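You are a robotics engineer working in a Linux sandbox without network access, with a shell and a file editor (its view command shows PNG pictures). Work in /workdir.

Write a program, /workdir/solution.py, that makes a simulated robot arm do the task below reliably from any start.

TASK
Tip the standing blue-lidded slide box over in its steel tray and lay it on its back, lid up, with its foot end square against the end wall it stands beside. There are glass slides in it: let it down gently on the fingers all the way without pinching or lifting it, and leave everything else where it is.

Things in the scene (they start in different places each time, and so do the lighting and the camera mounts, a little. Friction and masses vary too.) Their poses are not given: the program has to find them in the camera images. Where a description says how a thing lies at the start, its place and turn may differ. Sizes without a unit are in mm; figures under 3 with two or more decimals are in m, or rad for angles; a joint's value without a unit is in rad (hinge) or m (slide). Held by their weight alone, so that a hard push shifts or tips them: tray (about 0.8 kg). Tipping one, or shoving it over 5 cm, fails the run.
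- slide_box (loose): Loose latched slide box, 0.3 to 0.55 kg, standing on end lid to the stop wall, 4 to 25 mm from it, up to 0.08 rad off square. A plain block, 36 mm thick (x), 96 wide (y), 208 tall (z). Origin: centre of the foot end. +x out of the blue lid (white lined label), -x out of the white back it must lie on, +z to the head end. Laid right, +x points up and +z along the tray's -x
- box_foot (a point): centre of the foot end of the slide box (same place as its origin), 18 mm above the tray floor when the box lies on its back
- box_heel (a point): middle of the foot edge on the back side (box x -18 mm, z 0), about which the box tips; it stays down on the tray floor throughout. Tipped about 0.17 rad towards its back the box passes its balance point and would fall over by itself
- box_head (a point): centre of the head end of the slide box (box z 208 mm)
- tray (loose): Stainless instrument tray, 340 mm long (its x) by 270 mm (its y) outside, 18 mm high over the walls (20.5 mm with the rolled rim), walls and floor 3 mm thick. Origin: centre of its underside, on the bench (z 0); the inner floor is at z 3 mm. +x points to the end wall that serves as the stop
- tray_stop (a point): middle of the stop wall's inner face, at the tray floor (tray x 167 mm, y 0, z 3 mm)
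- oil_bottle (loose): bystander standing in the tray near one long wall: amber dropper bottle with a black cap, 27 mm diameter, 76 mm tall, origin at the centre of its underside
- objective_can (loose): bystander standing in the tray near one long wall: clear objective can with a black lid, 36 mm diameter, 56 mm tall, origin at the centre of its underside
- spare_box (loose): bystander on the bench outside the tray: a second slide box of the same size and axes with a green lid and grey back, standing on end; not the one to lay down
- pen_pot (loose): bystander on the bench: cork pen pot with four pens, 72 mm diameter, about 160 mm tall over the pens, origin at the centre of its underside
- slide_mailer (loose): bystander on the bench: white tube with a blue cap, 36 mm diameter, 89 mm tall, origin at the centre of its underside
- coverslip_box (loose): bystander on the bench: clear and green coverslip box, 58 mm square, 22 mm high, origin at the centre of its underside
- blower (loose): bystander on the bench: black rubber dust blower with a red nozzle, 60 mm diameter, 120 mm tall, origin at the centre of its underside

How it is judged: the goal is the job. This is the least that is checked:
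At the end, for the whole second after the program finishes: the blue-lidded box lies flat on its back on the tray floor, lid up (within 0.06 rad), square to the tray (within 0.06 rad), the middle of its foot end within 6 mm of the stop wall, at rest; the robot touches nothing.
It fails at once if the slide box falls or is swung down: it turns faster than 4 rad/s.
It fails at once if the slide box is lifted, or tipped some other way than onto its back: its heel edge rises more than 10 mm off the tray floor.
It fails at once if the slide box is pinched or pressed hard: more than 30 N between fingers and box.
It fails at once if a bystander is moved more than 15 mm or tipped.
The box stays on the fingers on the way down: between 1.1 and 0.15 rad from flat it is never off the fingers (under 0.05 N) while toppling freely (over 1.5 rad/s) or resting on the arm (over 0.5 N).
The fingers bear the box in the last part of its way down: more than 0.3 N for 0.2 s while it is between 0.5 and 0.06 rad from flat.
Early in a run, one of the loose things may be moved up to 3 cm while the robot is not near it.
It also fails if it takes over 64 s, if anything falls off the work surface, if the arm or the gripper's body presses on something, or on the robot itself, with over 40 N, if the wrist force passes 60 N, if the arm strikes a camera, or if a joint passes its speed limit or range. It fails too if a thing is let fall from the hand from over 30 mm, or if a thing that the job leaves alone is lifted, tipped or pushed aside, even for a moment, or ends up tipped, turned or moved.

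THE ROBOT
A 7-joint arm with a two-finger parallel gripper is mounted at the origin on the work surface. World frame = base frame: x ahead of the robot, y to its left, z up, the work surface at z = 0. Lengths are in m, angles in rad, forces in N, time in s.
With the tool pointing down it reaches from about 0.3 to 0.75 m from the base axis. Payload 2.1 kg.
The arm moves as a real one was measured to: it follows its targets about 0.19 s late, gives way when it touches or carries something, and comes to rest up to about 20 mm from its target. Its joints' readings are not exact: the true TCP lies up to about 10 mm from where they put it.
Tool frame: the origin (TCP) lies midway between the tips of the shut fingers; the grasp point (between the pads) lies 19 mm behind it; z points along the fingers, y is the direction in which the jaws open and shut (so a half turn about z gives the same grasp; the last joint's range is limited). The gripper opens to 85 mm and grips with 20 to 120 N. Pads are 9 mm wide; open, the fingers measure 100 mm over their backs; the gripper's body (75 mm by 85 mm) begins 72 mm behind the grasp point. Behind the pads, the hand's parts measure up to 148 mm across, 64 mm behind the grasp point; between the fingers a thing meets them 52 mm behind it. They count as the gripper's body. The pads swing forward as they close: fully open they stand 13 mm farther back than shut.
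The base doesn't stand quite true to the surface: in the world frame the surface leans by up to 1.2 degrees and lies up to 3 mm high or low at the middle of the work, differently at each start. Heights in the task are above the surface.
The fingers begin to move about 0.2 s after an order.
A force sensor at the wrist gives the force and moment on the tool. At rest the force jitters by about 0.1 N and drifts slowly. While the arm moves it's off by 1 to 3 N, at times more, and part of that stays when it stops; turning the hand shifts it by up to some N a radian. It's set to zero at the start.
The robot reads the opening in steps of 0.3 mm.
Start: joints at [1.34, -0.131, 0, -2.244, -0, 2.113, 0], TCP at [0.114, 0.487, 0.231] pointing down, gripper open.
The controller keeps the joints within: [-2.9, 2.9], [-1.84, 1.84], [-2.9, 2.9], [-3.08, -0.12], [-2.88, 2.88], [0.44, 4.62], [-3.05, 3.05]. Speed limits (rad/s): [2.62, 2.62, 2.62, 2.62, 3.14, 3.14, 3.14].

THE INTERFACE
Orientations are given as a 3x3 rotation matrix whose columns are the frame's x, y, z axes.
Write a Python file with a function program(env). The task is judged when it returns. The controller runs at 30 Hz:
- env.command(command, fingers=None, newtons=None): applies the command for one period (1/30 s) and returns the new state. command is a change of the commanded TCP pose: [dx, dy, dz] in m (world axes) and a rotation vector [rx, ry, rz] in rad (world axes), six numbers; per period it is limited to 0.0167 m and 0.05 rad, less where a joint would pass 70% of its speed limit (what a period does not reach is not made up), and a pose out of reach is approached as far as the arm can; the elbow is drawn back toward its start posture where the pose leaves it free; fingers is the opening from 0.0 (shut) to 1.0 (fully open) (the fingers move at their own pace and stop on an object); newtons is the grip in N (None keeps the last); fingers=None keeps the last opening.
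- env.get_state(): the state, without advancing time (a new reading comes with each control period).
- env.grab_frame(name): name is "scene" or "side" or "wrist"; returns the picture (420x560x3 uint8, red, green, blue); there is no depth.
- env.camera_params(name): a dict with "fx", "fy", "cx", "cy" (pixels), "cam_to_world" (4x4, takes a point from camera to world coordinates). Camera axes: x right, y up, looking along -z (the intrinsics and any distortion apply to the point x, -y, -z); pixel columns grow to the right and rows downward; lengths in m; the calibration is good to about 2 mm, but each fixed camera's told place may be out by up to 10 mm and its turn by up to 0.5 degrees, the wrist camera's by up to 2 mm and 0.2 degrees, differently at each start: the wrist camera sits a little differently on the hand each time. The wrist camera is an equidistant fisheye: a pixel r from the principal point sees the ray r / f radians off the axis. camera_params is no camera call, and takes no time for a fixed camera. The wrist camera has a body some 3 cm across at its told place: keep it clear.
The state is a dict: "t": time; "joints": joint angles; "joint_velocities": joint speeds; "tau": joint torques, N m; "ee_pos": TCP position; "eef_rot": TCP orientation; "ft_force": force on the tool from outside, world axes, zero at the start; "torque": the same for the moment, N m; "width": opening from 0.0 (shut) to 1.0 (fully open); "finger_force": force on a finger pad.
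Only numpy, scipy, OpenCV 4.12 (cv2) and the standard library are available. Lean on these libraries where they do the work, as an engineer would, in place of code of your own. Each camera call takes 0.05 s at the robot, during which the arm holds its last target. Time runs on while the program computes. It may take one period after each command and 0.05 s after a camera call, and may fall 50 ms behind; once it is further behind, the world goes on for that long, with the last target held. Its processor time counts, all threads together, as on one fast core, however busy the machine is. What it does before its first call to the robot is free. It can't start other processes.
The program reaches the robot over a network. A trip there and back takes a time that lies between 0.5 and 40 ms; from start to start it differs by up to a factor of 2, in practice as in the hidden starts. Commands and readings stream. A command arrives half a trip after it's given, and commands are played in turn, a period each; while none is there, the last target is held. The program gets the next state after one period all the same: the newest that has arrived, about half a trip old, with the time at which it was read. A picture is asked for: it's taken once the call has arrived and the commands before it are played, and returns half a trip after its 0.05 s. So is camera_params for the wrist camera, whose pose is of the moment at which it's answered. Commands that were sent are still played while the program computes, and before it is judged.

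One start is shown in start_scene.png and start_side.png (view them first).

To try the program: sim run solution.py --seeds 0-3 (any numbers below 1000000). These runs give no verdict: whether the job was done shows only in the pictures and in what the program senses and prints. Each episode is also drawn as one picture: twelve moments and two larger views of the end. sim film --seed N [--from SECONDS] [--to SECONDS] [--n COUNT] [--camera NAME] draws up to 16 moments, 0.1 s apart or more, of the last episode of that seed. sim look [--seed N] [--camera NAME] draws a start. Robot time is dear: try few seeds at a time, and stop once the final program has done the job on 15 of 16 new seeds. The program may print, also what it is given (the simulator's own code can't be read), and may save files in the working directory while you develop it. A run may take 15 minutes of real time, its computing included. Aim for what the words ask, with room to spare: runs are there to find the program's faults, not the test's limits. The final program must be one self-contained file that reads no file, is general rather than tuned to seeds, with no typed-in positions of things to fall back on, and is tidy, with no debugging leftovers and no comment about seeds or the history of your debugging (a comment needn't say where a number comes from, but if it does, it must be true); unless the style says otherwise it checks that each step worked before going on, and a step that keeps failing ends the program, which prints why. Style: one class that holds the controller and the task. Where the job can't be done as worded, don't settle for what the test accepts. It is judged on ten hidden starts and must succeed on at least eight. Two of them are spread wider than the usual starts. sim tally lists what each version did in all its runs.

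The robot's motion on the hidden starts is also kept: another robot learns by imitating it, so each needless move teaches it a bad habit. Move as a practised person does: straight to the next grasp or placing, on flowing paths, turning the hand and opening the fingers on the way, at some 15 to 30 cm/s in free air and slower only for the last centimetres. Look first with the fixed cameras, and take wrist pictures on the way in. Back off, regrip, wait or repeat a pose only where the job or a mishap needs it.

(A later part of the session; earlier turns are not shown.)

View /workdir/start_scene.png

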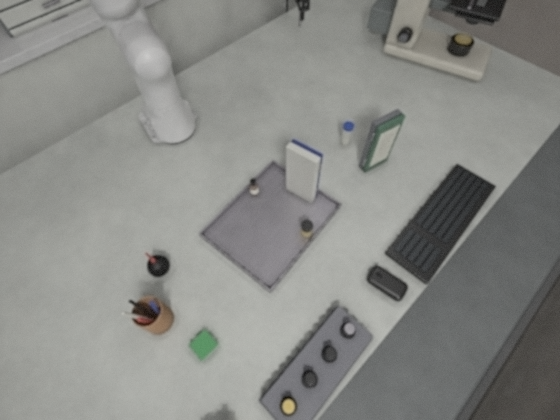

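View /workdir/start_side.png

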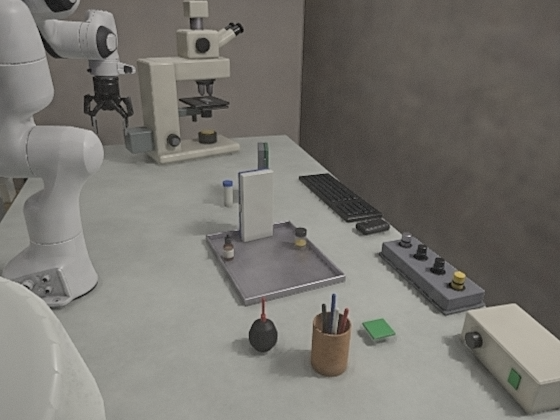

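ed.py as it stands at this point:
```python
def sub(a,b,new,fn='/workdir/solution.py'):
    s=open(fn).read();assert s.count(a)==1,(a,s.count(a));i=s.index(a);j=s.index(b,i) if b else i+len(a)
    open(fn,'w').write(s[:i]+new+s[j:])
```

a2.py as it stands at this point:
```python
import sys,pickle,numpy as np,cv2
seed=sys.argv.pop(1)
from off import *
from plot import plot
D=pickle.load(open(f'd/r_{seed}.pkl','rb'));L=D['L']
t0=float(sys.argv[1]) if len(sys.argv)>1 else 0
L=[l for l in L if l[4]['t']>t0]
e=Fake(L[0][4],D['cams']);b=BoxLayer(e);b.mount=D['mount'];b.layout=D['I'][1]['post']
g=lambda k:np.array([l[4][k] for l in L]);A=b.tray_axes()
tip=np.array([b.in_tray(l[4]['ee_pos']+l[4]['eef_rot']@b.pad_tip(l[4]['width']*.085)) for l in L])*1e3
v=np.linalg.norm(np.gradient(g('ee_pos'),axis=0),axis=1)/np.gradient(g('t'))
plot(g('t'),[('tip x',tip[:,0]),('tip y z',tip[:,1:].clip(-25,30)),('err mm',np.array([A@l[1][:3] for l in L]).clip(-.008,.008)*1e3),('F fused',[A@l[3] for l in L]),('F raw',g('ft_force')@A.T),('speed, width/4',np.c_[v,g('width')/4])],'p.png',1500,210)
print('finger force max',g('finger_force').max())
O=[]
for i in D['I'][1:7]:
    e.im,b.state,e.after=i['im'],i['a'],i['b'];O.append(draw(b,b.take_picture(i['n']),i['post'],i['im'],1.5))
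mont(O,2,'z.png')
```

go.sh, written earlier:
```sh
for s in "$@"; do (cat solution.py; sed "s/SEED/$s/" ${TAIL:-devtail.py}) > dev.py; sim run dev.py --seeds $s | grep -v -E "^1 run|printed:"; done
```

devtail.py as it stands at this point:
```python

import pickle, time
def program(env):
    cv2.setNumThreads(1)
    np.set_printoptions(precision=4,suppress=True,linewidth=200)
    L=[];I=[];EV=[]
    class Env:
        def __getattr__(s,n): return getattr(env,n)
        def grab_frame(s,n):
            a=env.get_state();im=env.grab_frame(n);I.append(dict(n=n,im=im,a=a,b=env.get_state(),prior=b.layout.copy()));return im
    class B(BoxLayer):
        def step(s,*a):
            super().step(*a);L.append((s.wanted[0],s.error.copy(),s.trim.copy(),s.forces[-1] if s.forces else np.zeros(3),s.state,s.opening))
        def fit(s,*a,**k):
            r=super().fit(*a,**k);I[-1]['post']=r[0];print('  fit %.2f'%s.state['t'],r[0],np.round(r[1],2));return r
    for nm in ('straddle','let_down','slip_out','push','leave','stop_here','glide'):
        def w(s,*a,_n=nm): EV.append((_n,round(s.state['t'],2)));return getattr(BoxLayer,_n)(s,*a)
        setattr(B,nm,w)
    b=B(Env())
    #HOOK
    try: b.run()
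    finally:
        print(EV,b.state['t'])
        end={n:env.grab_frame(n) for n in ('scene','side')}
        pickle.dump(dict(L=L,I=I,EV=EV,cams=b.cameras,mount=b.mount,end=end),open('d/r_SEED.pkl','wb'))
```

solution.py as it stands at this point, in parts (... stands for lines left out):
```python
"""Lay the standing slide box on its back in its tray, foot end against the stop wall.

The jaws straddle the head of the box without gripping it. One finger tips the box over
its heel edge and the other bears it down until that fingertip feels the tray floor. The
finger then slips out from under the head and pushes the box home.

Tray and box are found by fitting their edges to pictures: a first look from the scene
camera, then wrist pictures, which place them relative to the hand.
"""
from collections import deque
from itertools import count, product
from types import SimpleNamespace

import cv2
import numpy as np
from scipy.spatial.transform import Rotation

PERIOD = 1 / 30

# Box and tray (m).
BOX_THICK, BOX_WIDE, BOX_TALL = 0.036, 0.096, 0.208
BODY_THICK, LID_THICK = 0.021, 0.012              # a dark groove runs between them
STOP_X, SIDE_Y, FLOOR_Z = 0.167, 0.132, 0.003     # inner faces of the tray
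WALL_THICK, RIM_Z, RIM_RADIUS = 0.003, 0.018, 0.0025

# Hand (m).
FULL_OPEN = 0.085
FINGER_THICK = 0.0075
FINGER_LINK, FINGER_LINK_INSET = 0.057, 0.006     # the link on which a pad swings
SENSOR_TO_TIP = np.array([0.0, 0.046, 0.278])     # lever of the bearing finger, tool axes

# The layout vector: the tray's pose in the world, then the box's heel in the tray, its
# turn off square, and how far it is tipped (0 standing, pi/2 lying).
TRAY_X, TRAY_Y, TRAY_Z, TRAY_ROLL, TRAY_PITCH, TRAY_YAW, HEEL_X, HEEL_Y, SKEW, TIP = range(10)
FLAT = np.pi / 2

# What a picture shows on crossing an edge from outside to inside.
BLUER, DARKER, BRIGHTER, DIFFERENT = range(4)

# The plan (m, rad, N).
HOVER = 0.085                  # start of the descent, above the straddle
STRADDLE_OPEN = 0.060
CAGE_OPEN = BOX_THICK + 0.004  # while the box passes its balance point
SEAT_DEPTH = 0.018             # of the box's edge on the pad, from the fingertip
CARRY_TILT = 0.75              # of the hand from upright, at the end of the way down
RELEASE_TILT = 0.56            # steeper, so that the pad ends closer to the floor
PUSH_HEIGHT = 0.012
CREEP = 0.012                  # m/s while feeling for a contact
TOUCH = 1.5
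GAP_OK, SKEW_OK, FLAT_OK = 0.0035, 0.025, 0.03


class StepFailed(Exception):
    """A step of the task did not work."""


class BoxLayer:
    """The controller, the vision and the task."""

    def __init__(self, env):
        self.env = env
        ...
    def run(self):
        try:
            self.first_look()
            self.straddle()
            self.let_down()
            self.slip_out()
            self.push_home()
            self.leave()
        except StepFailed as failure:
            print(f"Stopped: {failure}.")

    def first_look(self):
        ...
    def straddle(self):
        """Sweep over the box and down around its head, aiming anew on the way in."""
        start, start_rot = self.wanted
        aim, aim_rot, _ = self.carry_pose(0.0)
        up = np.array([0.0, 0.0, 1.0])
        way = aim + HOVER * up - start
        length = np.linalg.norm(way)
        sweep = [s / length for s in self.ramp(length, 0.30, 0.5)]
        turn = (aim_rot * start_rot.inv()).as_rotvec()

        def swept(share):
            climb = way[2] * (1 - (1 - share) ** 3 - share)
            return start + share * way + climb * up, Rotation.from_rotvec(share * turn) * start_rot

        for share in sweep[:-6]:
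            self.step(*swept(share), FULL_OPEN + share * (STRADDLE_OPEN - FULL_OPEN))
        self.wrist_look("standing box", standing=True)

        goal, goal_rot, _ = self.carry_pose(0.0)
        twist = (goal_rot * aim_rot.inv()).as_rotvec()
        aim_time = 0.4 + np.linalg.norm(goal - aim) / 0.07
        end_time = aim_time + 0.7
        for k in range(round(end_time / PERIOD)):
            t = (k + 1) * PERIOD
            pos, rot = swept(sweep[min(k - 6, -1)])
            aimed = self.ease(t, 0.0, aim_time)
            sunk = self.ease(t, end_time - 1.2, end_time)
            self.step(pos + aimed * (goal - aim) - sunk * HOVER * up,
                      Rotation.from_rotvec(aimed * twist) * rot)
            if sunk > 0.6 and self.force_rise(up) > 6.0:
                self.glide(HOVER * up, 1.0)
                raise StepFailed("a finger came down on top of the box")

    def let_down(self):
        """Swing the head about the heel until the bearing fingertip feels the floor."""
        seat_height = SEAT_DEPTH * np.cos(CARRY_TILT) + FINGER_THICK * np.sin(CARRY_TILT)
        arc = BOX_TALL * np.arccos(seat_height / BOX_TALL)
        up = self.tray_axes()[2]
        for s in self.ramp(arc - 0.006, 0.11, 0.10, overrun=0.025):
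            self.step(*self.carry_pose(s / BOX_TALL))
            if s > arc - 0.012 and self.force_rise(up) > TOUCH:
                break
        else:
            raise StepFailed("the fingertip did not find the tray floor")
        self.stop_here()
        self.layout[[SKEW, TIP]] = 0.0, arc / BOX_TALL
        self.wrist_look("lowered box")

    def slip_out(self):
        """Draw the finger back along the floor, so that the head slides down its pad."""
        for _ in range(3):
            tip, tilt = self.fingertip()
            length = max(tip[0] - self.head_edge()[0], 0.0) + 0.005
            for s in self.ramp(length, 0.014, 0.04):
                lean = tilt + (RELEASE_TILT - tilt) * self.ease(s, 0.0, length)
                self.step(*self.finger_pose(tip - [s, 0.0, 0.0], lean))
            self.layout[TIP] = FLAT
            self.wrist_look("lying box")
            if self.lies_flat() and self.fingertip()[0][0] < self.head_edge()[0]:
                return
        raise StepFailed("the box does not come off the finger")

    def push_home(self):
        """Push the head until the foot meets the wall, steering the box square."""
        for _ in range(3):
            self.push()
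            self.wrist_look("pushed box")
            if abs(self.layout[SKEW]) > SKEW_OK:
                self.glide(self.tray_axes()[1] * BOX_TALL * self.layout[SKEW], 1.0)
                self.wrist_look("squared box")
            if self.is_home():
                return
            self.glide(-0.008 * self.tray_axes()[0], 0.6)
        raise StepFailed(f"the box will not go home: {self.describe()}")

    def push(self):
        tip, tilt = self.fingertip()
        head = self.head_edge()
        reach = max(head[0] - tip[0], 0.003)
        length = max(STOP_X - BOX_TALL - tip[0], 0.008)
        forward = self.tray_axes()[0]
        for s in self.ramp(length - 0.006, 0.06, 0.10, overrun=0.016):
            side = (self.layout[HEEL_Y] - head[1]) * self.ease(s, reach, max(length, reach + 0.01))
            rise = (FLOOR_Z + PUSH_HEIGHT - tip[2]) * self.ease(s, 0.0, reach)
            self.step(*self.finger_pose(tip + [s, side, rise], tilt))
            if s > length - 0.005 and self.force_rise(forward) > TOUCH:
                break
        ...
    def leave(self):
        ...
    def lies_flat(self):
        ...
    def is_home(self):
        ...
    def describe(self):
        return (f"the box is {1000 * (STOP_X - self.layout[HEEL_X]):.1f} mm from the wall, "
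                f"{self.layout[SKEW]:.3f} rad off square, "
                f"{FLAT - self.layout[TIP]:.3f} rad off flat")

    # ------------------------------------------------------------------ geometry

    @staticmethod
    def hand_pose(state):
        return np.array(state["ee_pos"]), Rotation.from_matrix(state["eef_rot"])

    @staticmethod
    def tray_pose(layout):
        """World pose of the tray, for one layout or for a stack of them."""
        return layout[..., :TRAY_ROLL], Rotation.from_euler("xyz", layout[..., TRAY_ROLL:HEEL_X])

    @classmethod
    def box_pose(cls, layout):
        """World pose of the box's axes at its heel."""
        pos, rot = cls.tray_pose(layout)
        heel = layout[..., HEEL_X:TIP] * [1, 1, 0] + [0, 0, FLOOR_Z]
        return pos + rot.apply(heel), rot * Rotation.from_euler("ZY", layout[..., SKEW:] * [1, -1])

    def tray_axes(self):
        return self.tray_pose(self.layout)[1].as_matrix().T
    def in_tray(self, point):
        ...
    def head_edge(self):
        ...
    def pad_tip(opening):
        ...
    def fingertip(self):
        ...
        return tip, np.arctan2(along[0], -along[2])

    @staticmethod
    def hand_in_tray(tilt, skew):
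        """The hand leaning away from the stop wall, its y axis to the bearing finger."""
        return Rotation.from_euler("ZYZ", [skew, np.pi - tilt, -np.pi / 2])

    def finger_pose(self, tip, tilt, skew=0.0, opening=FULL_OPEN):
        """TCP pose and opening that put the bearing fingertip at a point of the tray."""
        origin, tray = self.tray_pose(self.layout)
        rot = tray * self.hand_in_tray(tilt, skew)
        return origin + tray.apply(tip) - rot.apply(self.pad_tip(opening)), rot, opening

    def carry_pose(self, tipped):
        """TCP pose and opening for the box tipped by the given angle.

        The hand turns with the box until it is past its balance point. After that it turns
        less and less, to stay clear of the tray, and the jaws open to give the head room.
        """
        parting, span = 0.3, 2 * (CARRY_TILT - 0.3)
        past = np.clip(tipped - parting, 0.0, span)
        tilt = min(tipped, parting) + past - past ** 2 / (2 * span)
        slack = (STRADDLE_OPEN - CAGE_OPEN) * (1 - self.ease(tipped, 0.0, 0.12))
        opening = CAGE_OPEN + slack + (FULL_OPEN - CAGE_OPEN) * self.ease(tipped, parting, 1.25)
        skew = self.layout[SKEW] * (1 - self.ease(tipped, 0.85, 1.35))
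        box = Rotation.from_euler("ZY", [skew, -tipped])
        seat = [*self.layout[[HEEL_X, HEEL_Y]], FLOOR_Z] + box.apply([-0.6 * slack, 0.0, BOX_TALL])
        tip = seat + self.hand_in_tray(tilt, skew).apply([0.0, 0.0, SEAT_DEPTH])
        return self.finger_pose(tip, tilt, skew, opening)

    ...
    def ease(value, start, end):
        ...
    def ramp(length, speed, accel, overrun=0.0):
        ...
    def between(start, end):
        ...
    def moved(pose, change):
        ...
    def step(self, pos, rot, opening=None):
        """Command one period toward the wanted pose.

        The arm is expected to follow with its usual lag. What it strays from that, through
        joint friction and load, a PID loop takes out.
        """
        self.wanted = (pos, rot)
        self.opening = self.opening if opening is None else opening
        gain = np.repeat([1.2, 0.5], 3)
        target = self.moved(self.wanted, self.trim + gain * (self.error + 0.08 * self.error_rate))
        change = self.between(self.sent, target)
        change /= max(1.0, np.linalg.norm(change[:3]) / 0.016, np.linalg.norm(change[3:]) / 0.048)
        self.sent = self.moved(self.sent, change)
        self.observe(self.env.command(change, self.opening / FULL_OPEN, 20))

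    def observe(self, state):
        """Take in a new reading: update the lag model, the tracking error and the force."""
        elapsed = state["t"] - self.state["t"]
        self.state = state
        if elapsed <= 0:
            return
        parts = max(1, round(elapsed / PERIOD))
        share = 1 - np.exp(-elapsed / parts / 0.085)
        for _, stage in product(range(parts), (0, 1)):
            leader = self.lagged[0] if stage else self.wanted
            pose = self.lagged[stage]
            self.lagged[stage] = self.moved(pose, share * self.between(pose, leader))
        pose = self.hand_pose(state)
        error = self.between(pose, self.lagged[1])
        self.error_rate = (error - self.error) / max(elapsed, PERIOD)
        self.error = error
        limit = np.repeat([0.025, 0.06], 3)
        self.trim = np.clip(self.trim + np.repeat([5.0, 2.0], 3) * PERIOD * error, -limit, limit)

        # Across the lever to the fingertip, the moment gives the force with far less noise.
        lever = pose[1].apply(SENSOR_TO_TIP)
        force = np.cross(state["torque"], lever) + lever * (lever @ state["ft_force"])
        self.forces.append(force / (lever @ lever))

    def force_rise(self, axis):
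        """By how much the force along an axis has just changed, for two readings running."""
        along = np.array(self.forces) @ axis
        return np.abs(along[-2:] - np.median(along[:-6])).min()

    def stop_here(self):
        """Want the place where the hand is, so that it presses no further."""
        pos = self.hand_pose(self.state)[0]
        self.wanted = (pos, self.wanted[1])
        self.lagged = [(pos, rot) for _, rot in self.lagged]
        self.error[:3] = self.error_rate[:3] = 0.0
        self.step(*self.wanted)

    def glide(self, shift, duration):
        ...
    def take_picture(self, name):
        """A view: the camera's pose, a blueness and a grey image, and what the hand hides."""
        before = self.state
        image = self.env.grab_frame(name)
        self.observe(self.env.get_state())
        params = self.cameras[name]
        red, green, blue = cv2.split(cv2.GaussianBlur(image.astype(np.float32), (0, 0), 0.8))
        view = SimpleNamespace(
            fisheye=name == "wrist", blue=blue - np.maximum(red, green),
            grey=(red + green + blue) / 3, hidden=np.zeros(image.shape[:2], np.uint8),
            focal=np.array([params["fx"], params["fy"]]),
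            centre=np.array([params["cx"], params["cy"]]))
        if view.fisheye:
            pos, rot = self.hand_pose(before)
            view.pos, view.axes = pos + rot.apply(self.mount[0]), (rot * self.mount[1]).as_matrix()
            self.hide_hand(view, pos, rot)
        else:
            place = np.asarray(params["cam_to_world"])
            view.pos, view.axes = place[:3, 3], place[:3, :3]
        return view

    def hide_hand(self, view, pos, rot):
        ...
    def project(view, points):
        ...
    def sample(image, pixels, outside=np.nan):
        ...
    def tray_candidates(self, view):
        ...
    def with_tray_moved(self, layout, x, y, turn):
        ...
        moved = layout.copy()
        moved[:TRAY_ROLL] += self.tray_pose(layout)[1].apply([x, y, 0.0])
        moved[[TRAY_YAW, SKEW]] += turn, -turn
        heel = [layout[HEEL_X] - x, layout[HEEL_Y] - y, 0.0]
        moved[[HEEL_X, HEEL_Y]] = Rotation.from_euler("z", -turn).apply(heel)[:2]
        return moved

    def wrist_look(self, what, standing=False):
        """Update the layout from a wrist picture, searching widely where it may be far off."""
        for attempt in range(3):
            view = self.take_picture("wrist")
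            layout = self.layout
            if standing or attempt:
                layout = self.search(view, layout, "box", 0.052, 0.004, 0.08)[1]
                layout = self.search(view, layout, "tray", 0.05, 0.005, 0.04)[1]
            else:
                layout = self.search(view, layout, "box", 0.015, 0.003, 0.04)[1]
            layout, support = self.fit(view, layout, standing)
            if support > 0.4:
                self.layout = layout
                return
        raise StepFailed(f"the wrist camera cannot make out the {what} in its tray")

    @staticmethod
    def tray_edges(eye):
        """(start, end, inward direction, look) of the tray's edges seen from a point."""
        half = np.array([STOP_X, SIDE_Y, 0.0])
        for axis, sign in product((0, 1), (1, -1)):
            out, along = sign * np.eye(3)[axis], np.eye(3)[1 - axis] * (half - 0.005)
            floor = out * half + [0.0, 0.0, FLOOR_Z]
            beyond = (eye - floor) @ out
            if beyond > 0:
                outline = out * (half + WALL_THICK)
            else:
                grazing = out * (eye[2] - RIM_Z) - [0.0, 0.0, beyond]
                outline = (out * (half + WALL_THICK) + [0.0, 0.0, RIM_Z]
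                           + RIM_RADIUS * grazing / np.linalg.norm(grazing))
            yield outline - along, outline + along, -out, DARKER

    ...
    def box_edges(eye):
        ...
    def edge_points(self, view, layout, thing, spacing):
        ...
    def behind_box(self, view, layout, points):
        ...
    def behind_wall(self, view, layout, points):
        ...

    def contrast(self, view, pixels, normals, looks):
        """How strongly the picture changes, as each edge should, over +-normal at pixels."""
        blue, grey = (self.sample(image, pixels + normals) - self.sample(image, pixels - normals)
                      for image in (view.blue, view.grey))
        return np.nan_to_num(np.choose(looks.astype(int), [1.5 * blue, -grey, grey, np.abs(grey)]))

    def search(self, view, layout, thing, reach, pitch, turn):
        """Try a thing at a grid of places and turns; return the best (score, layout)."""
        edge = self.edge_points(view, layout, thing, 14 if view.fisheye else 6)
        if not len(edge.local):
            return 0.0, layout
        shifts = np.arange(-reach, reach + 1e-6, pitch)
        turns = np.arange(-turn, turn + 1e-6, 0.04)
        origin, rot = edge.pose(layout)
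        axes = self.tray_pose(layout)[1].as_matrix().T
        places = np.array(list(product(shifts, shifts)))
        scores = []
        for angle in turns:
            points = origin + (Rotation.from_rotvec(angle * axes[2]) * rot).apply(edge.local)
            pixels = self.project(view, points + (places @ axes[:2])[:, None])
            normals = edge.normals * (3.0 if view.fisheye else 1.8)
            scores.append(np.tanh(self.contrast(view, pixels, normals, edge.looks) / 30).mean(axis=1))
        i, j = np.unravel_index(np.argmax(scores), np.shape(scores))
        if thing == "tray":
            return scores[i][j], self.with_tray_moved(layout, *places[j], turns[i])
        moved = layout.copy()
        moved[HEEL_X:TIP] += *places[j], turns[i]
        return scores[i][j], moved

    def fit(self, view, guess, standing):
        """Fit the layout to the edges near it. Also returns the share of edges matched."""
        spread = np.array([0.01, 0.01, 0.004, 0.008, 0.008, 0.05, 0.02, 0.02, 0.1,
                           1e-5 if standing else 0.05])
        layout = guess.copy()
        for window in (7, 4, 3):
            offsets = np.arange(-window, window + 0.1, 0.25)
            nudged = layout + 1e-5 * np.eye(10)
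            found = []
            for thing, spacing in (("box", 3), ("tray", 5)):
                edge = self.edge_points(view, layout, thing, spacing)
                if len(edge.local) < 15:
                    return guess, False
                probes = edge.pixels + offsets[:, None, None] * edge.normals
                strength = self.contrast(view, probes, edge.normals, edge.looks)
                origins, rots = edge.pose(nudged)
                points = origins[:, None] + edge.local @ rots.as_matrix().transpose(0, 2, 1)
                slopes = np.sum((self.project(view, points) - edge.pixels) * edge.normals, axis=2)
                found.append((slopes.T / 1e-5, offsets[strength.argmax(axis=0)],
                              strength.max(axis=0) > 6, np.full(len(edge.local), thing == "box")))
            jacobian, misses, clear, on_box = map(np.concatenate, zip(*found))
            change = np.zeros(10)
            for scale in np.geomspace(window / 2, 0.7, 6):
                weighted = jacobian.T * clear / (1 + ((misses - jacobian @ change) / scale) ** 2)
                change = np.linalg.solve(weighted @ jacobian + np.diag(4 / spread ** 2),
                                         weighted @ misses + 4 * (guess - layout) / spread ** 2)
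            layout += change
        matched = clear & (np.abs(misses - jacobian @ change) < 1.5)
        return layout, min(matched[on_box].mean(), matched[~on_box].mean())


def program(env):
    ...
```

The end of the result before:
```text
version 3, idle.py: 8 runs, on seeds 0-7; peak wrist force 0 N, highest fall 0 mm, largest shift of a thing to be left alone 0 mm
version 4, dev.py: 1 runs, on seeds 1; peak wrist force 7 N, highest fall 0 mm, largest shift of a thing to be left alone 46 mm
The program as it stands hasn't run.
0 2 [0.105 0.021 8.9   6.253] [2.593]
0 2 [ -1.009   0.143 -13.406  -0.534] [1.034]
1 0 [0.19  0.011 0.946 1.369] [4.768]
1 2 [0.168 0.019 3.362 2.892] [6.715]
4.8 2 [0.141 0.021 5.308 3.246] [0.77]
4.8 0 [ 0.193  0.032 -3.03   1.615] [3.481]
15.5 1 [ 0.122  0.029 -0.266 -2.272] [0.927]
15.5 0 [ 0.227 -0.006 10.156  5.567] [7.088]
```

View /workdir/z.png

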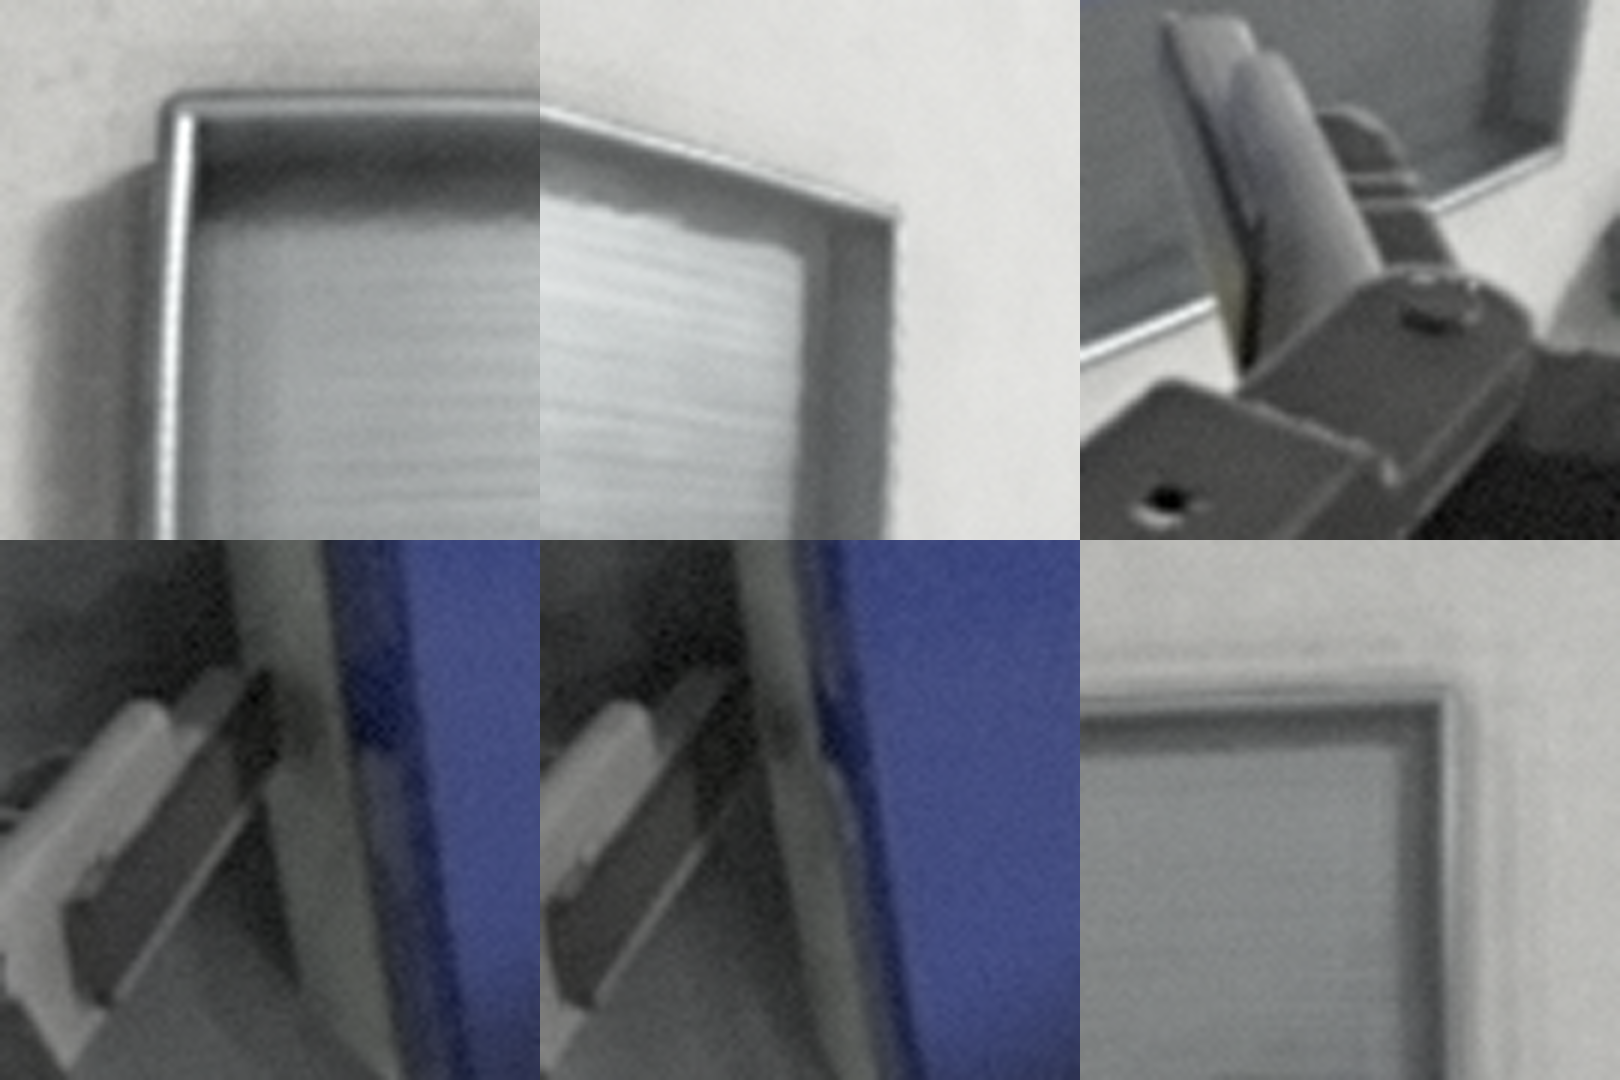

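```bash
cd /workdir; python3 - <<'E'
from ed import sub
sub('The jaws straddle','Tray and box are','''The jaws straddle the head of the box without gripping it. One finger tips the box over
its heel edge and the other bears it down, sliding the heel to the wall on the way. That
fingertip then sinks to the tray floor and draws back, so that the head slides down its pad.

''')
sub('SENSOR_TO_TIP =','\n','''SENSOR_TO_TIP = np.array([0.0, 0.046, 0.278])     # lever of the bearing finger, tool axes
HAND_MOMENT = 1.38                                # N m of its own weight, held level''')
sub('BLUER, DARKER, BRIGHTER, DIFFERENT =',None,'BLUER, DARKER, FIRST_DARKER, DIFFERENT =')
sub('HOVER = 0.085','\n\nclass StepFailed','''HOVER = 0.085                  # start of the descent, above the straddle
STRADDLE_OPEN = 0.060
CAGE_OPEN = BOX_THICK + 0.004  # while the box passes its balance point
SEAT_DEPTH = 0.024             # of the box's edge on the pad, from the fingertip
HEEL_LEAD = 0.010              # urging the heel forward keeps that edge from slipping down
SECOND_LOOK = 1.1              # how far the box is tipped when the slide is aimed
CARRY_TILT = 0.75              # of the hand from upright, at the end of the way down
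RELEASE_TILT = 0.56            # steeper, so that the pad ends closer to the floor
CLEARANCE = 0.006              # of the fingertip over the floor while it pushes
CREEP = 0.010                  # m/s while feeling for a contact
TOUCH = 0.8
GAP_OK, SKEW_OK, FLAT_OK = 0.005, 0.03, 0.03
''')
sub('''            self.let_down()
''','            self.leave()','''            self.let_down()
            self.sink_to_floor()
            self.slip_out()
''')
sub('0.30, 0.5)]',None,'0.28, 0.45)]')
sub('    def let_down','    def push_home','''    def let_down(self):
        """Swing the head down about the heel, and slide the heel until the wall is felt."""
        plan = self.layout.copy()
        last = FLAT - self.carried_slope(SEAT_DEPTH)
        end, _, _ = self.carry_pose(plan, last)
        slide = None
        for s in self.ramp(BOX_TALL * last, 0.10, 0.08):
            tipped = s / BOX_TALL
            pos, rot, opening = self.carry_pose(plan, tipped)
            if tipped > SECOND_LOOK:
                if slide is None:
                    slide = self.aim_at_wall(tipped) - end
                pos += slide * self.ease(np.sqrt(last - tipped + 1e-9), np.sqrt(last - SECOND_LOOK), 0)
            self.step(pos, rot, opening)
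        if not self.creep(self.tray_axes()[0], 0.016):
            print("The wall was not felt.")

    def aim_at_wall(self, tipped):
        """See how the box sits on the pad; return the TCP that has it just short of the wall."""
        self.layout[TIP] = tipped - 0.08
        self.layout[HEEL_X] += HEEL_LEAD / 2
        depth, aside = self.seat(self.wrist_look("leaning box"))
        print('seat', depth, aside)
        slope = self.carried_slope(depth)
        heel_x = STOP_X - (RIM_Z - FLOOR_Z) * slope - 0.007
        tip = [heel_x - BOX_TALL * np.cos(slope) + depth * np.sin(CARRY_TILT),
               self.layout[HEEL_Y] + aside,
               FLOOR_Z + CLEARANCE + FINGER_THICK * np.sin(CARRY_TILT)]
        return self.finger_pose(self.layout, tip, CARRY_TILT)[0]

    def sink_to_floor(self):
        if not self.creep(-self.tray_axes()[2], CLEARANCE + 0.014):
            raise StepFailed("the fingertip did not find the tray floor")

    def slip_out(self):
        """Draw the finger back over the floor, so that the head slides down its pad."""
        self.layout[[HEEL_X, SKEW, TIP]] = STOP_X, 0.0, FLAT - 0.09
        depth, _ = self.seat(self.wrist_look("lowered box"))
        print('seat', depth, _)
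        tip, tilt = self.fingertip()
        length = max(depth, 0.0) * np.sin(tilt) + 0.005
        for s in self.ramp(length, 0.014, 0.04):
            lean = tilt + (RELEASE_TILT - tilt) * self.ease(s, 0.0, length - 0.003)
            lift = 0.001 * self.ease(s, 0.0, 0.001)
            self.step(*self.finger_pose(self.layout, tip + [-s, 0.0, lift], lean))
        self.layout[TIP] = FLAT
        print('seat', self.seat(self.wrist_look("lying box")))

''')
sub('''    @staticmethod
    def pad_tip''',None,'''    def seat(self, view):
        """How far up the pad the box's head edge lies in a wrist view, and how far aside."""
        heel, box = self.box_pose(self.layout)
        pos, rot = view.hand
        edge = rot.inv().apply(heel + box.apply([0.0, 0.0, BOX_TALL]) - pos)
        aside, _, ahead = edge - self.pad_tip(view.opening)
        print('off pad', _)
        return -ahead, aside

    @staticmethod
    def carried_slope(depth):
        """Slope of the box during the slide, with its edge so far up the pad."""
        height = CLEARANCE + FINGER_THICK * np.sin(CARRY_TILT) + depth * np.cos(CARRY_TILT)
        return np.arcsin(height / BOX_TALL)

    @staticmethod
    def pad_tip''')
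sub('    def finger_pose','        rot = tray *','''    def finger_pose(self, layout, tip, tilt, skew=0.0, opening=FULL_OPEN):
        """TCP pose and opening that put the bearing fingertip at a point of the tray."""
        origin, tray = self.tray_pose(layout)
''')
sub('def carry_pose(self, tipped)',None,'def carry_pose(self, layout, tipped)')
sub('        skew = self.layout[SKEW] * (1','    # -----','''        skew = layout[SKEW] * (1 - self.ease(tipped, 0.85, 1.35))
        heel = [layout[HEEL_X] + HEEL_LEAD * self.ease(tipped, 0.2, 1.3), layout[HEEL_Y], FLOOR_Z]
        seat = heel + Rotation.from_euler("ZY", [skew, -tipped]).apply([-0.6 * slack, 0, BOX_TALL])
        tip = seat + self.hand_in_tray(tilt, skew).apply([0.0, 0.0, SEAT_DEPTH])
        return self.finger_pose(layout, tip, tilt, skew, opening)

''')
s=open('solution.py').read().replace('self.carry_pose(0.0)','self.carry_pose(self.layout, 0.0)');open('solution.py','w').write(s)
sub('[1.2, 0.5]',None,'[0.5, 0.25]');sub('0.08 * self.error_rate',None,'0.06 * self.error_rate');sub('[5.0, 2.0]',None,'[3.5, 1.5]')
sub('return np.abs(along[-2:] - np.median(along[:-6])).min()',None,'return along[-2:].min() - np.median(along[:-6])')
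sub('has just changed',None,'has just risen')
sub('    def stop_here',None,'''    def creep(self, direction, limit):
        """Move slowly until something resists; returns whether it did."""
        start, rot = self.wanted
        for s in np.arange(0.0, limit, CREEP * PERIOD):
            self.step(start + s * direction, rot)
            if self.force_rise(-direction) > TOUCH:
                self.stop_here()
                return True
        return False

    def stop_here''')
sub('    def ramp','    @staticmethod\n    def between','''    def ramp(length, speed, accel):
        """Distance covered after each period of a move from rest to rest."""
        speed = min(speed, np.sqrt(length * accel))
        times = np.arange(PERIOD / 2, length / speed + speed / accel, PERIOD)
        covered = np.cumsum(np.minimum(speed, accel * np.minimum(times, times[::-1])))
        return covered * length / covered[-1]

''')
sub('from itertools import count, product',None,'from itertools import product')
sub('''            pos, rot = self.hand_pose(before)
''',None,'''            share = np.interp(self.state["t"] - PICTURE_AGE, [before["t"], self.state["t"]], [0, 1])
            pose = self.hand_pose(before)
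            pos, rot = self.moved(pose, share * self.between(pose, self.hand_pose(self.state)))
            view.hand, view.opening = (pos, rot), before["width"] * FULL_OPEN
''')
sub('PERIOD = 1 / 30',None,'PERIOD = 1 / 30\nPICTURE_AGE = 0.05')
sub('    def wrist_look','    @staticmethod\n    def tray_edges','''    def wrist_look(self, what, standing=False):
        """Update the layout from a wrist picture, searching widely where it may be far off."""
        for attempt in range(3):
            view = self.take_picture("wrist")
            reach = 0.052 if standing or attempt else 0.024
            layout = self.search(view, self.layout, "box", reach, 0.004, 0.12 if standing else 0.04)[1]
            layout = self.search(view, layout, "tray", reach, 0.004, 0.04)[1]
            layout, support = self.fit(view, layout, standing)
            if support > 0.4:
                self.layout = layout
                return view
        raise StepFailed(f"the wrist camera cannot make out the {what} in its tray")

''')
sub('outline = (out * (half + WALL_THICK) +',None,'outline = (out * (half + WALL_THICK / 2) +')
sub('outline + along, -out, DARKER',None,'outline + along, -out, FIRST_DARKER')
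sub('[1.5 * blue, -grey, grey, np.abs(grey)]',None,'[1.5 * blue, -grey, -grey, np.abs(grey)]')
sub('for window in (7, 4, 3):',None,'for window in (10, 7, 5, 3) if view.fisheye else (4, 3):')
sub('''                origins, rots = edge.pose(nudged)''',None,'''                if thing == "tray" and view.fisheye:
                    strength = self.outermost(strength)
                origins, rots = edge.pose(nudged)''')
sub('    def search(',None,'''    @staticmethod
    def outermost(strength):
        """Keep the first clear peak of each profile: the rim's outline, not its glint."""
        peaks = np.zeros(strength.shape, bool)
        peaks[1:-1] = (strength[1:-1] > strength[:-2]) & (strength[1:-1] >= strength[2:])
        peaks &= strength > np.maximum(7.0, 0.12 * strength.max(axis=0))
        return strength * (peaks & (peaks.cumsum(axis=0) == 1))

    def search(''')
s=open('devtail.py').read().replace("I[-1]['post']=r[0]","I[-1]['post']=r[0].copy()").replace("'glide')","'glide','creep')")
open('devtail.py','w').write(s)
E
python3 off.py | tail -n +4 | cut -c1-150; bash go.sh 0; python3 a2.py 0; sim tally | tail -2
```

View /workdir/z.png

View /workdir/p.png

```text
0 [ 0.4999 -0.0276  0.0015  0.0021 -0.003   1.332   0.1402  0.0156  0.0004  0.    ] 0.71 0.29
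1 [ 0.6359  0.0567  0.0028  0.0004 -0.0006  1.9942  0.1233 -0.0025 -0.0461 -0.    ] 0.5357142857142857 0.147
2 [ 0.5434  0.0378 -0.0008 -0.0011 -0.0023  1.3863  0.1321  0.0104 -0.1028  0.    ] 0.5714285714285714 0.15
3 [ 0.5477  0.0221 -0.0013 -0.0015 -0.003   1.7356  0.1174 -0.0061 -0.0658  0.    ] 0.6 0.142
4 [ 0.5349 -0.0812  0.0028  0.0038 -0.0005  1.3898  0.1253 -0.0008 -0.069   0.    ] 0.7777777777777778 0.141
5 [ 0.6432 -0.011   0.0003  0.0006 -0.0024  1.5178  0.0969  0.0064 -0.106   0.    ] 0.6029411764705882 0.139
6 [ 0.4443  0.0623  0.0027  0.0022  0.0006  1.5908  0.1297  0.0075 -0.1011 -0.    ] 0.6095238095238096 0.139
7 [ 0.5415  0.1501 -0.0012 -0.0023 -0.0027  1.4676  0.1206  0.0101  0.0411  0.    ] 0.6333333333333333 0.141
8 [ 0.5943  0.1884 -0.0003  0.     -0.0004  1.869   0.1218  0.0048 -0.0304  0.    ] 0.5213675213675214 0.141
9 [ 0.5979 -0.0206  0.0028  0.0019 -0.002   1.8643  0.1357  0.0127  0.0615  0.    ] 0.5887850467289719 0.132
10 [ 0.5731 -0.0621  0.0027  0.0015  0.0003  1.4226  0.1241 -0.0092  0.0033 -0.    ] 0.6442307692307693 0.14
11 [ 0.4781 -0.0149  0.0003  0.0024 -0.0017  1.3368  0.106   0.0243 -0.0721  0.    ] 0.6461538461538462 0.145
12 [ 0.4482  0.1355 -0.0024 -0.003  -0.0021  1.441   0.1118 -0.0046 -0.082   0.    ] 0.8 0.137
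13 [ 0.5618  0.1005  0.001   0.0012 -0.001   1.4965  0.1186  0.021  -0.1177  0.    ] 0.6388888888888888 0.139
3 [ 0.6435  0.0709  0.0099 -0.003   0.0156  2.0149  0.1129 -0.0046 -0.0157 -0.    ] 0.8244274809160306 0.028 [ 0.0132 -0.0088 -0.0001]
4 [ 0.6402  0.066   0.0065  0.0007  0.0159  2.016   0.1143 -0.0041 -0.0173 -0.    ] 0.6513761467889908 0.032 [ 0.0086 -0.0045 -0.0003]
5 [ 0.6378  0.0639  0.0073  0.      0.0325  2.0183  0.1105 -0.0046 -0.0315 -0.    ] 0.7016129032258065 0.033 [-0.      0.0001 -0.    ]
8 [ 0.6377  0.0658  0.0087  0.0038  0.0204  2.0202  0.1132 -0.0043 -0.0198 -0.    ] 0.813953488372093 0.035 [-0.      0.0001 -0.    ]
10 [ 0.6374  0.066   0.0075  0.0025  0.0325  2.0217  0.1101 -0.0056 -0.0278 -0.    ] 0.8 0.035 [ 0. -0. -0.]
13 [ 0.6289  0.0503 -0.0065  0.0042  0.0074  2.0097  0.1288 -0.0061  0.0495 -0.    ] 0.4826666666666667 0.044 [-0.0001  0.      0.    ]
19 [ 0.6249  0.0603 -0.0066  0.0017  0.0058  2.0073  0.1207 -0.0055  0.0688 -0.    ] 0.5873015873015873 0.038 [-0.  0.  0.]
seed 0: ran (15.15 s, 0.17 s of it while the program computed)
  peaks (forces smoothed over 0.04 s; joint_speed as a share of its limit): {'wrist_N': 3.58, 'joint_speed': 0.25}
      fit 0.05 [ 0.4999 -0.0276  0.0015  0.0021 -0.003   1.332   0.1402  0.0156  0.0004  0.    ] 0.71
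      fit 2.64 [ 0.5236 -0.025   0.0091 -0.0059  0.0135  1.3714  0.1228  0.0088  0.0217 -0.    ] 0.74
      fit 7.03 [ 0.509  -0.0253  0.001  -0.0088  0.0184  1.3468  0.1374  0.0148  0.086   1.0228] 0.58
    off pad 0.001248310272363183
    seat 0.016463096247984366 -0.008663388790548792
    The wall was not felt.
      fit 11.05 [ 0.5065 -0.0191  0.0019 -0.0058  0.0183  1.3642  0.1683  0.0133  0.006   1.4876] 0.7
    off pad 0.001100025168330479
    seat 0.01683035483760106 -0.008918454417745423
      fit 12.63 [ 0.511  -0.0198  0.003  -0.0104  0.0176  1.3581  0.1678  0.0177  0.0166  1.5826] 0.73
    off pad 0.0018464143299721097
    seat (np.float64(-0.009315311680101612), np.float64(-0.007098510966746863))
      fit 13.75 [ 0.5066 -0.034  -0.0016 -0.0094  0.02    1.3526  0.18    0.0185  0.018   1.5769] 0.78
    Done: the box is -13.0 mm from the wall, 0.018 rad off square, -0.006 rad off flat.
    [('straddle', 0.05), ('let_down', 4.08), ('creep', 8.36), ('creep', 9.96), ('stop_here', 10.96), ('slip_out', 10.99), ('leave', 12.63)] 13.75
seed 0 drawn, picture: /workdir/pics/film_25_0.png
finger force max 4.563757012656424
version 5, dev.py: 1 runs, on seeds 0; peak wrist force 4 N, highest fall 0 mm, largest shift of a thing to be left alone 1 mm
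The program as it stands hasn't run.
```

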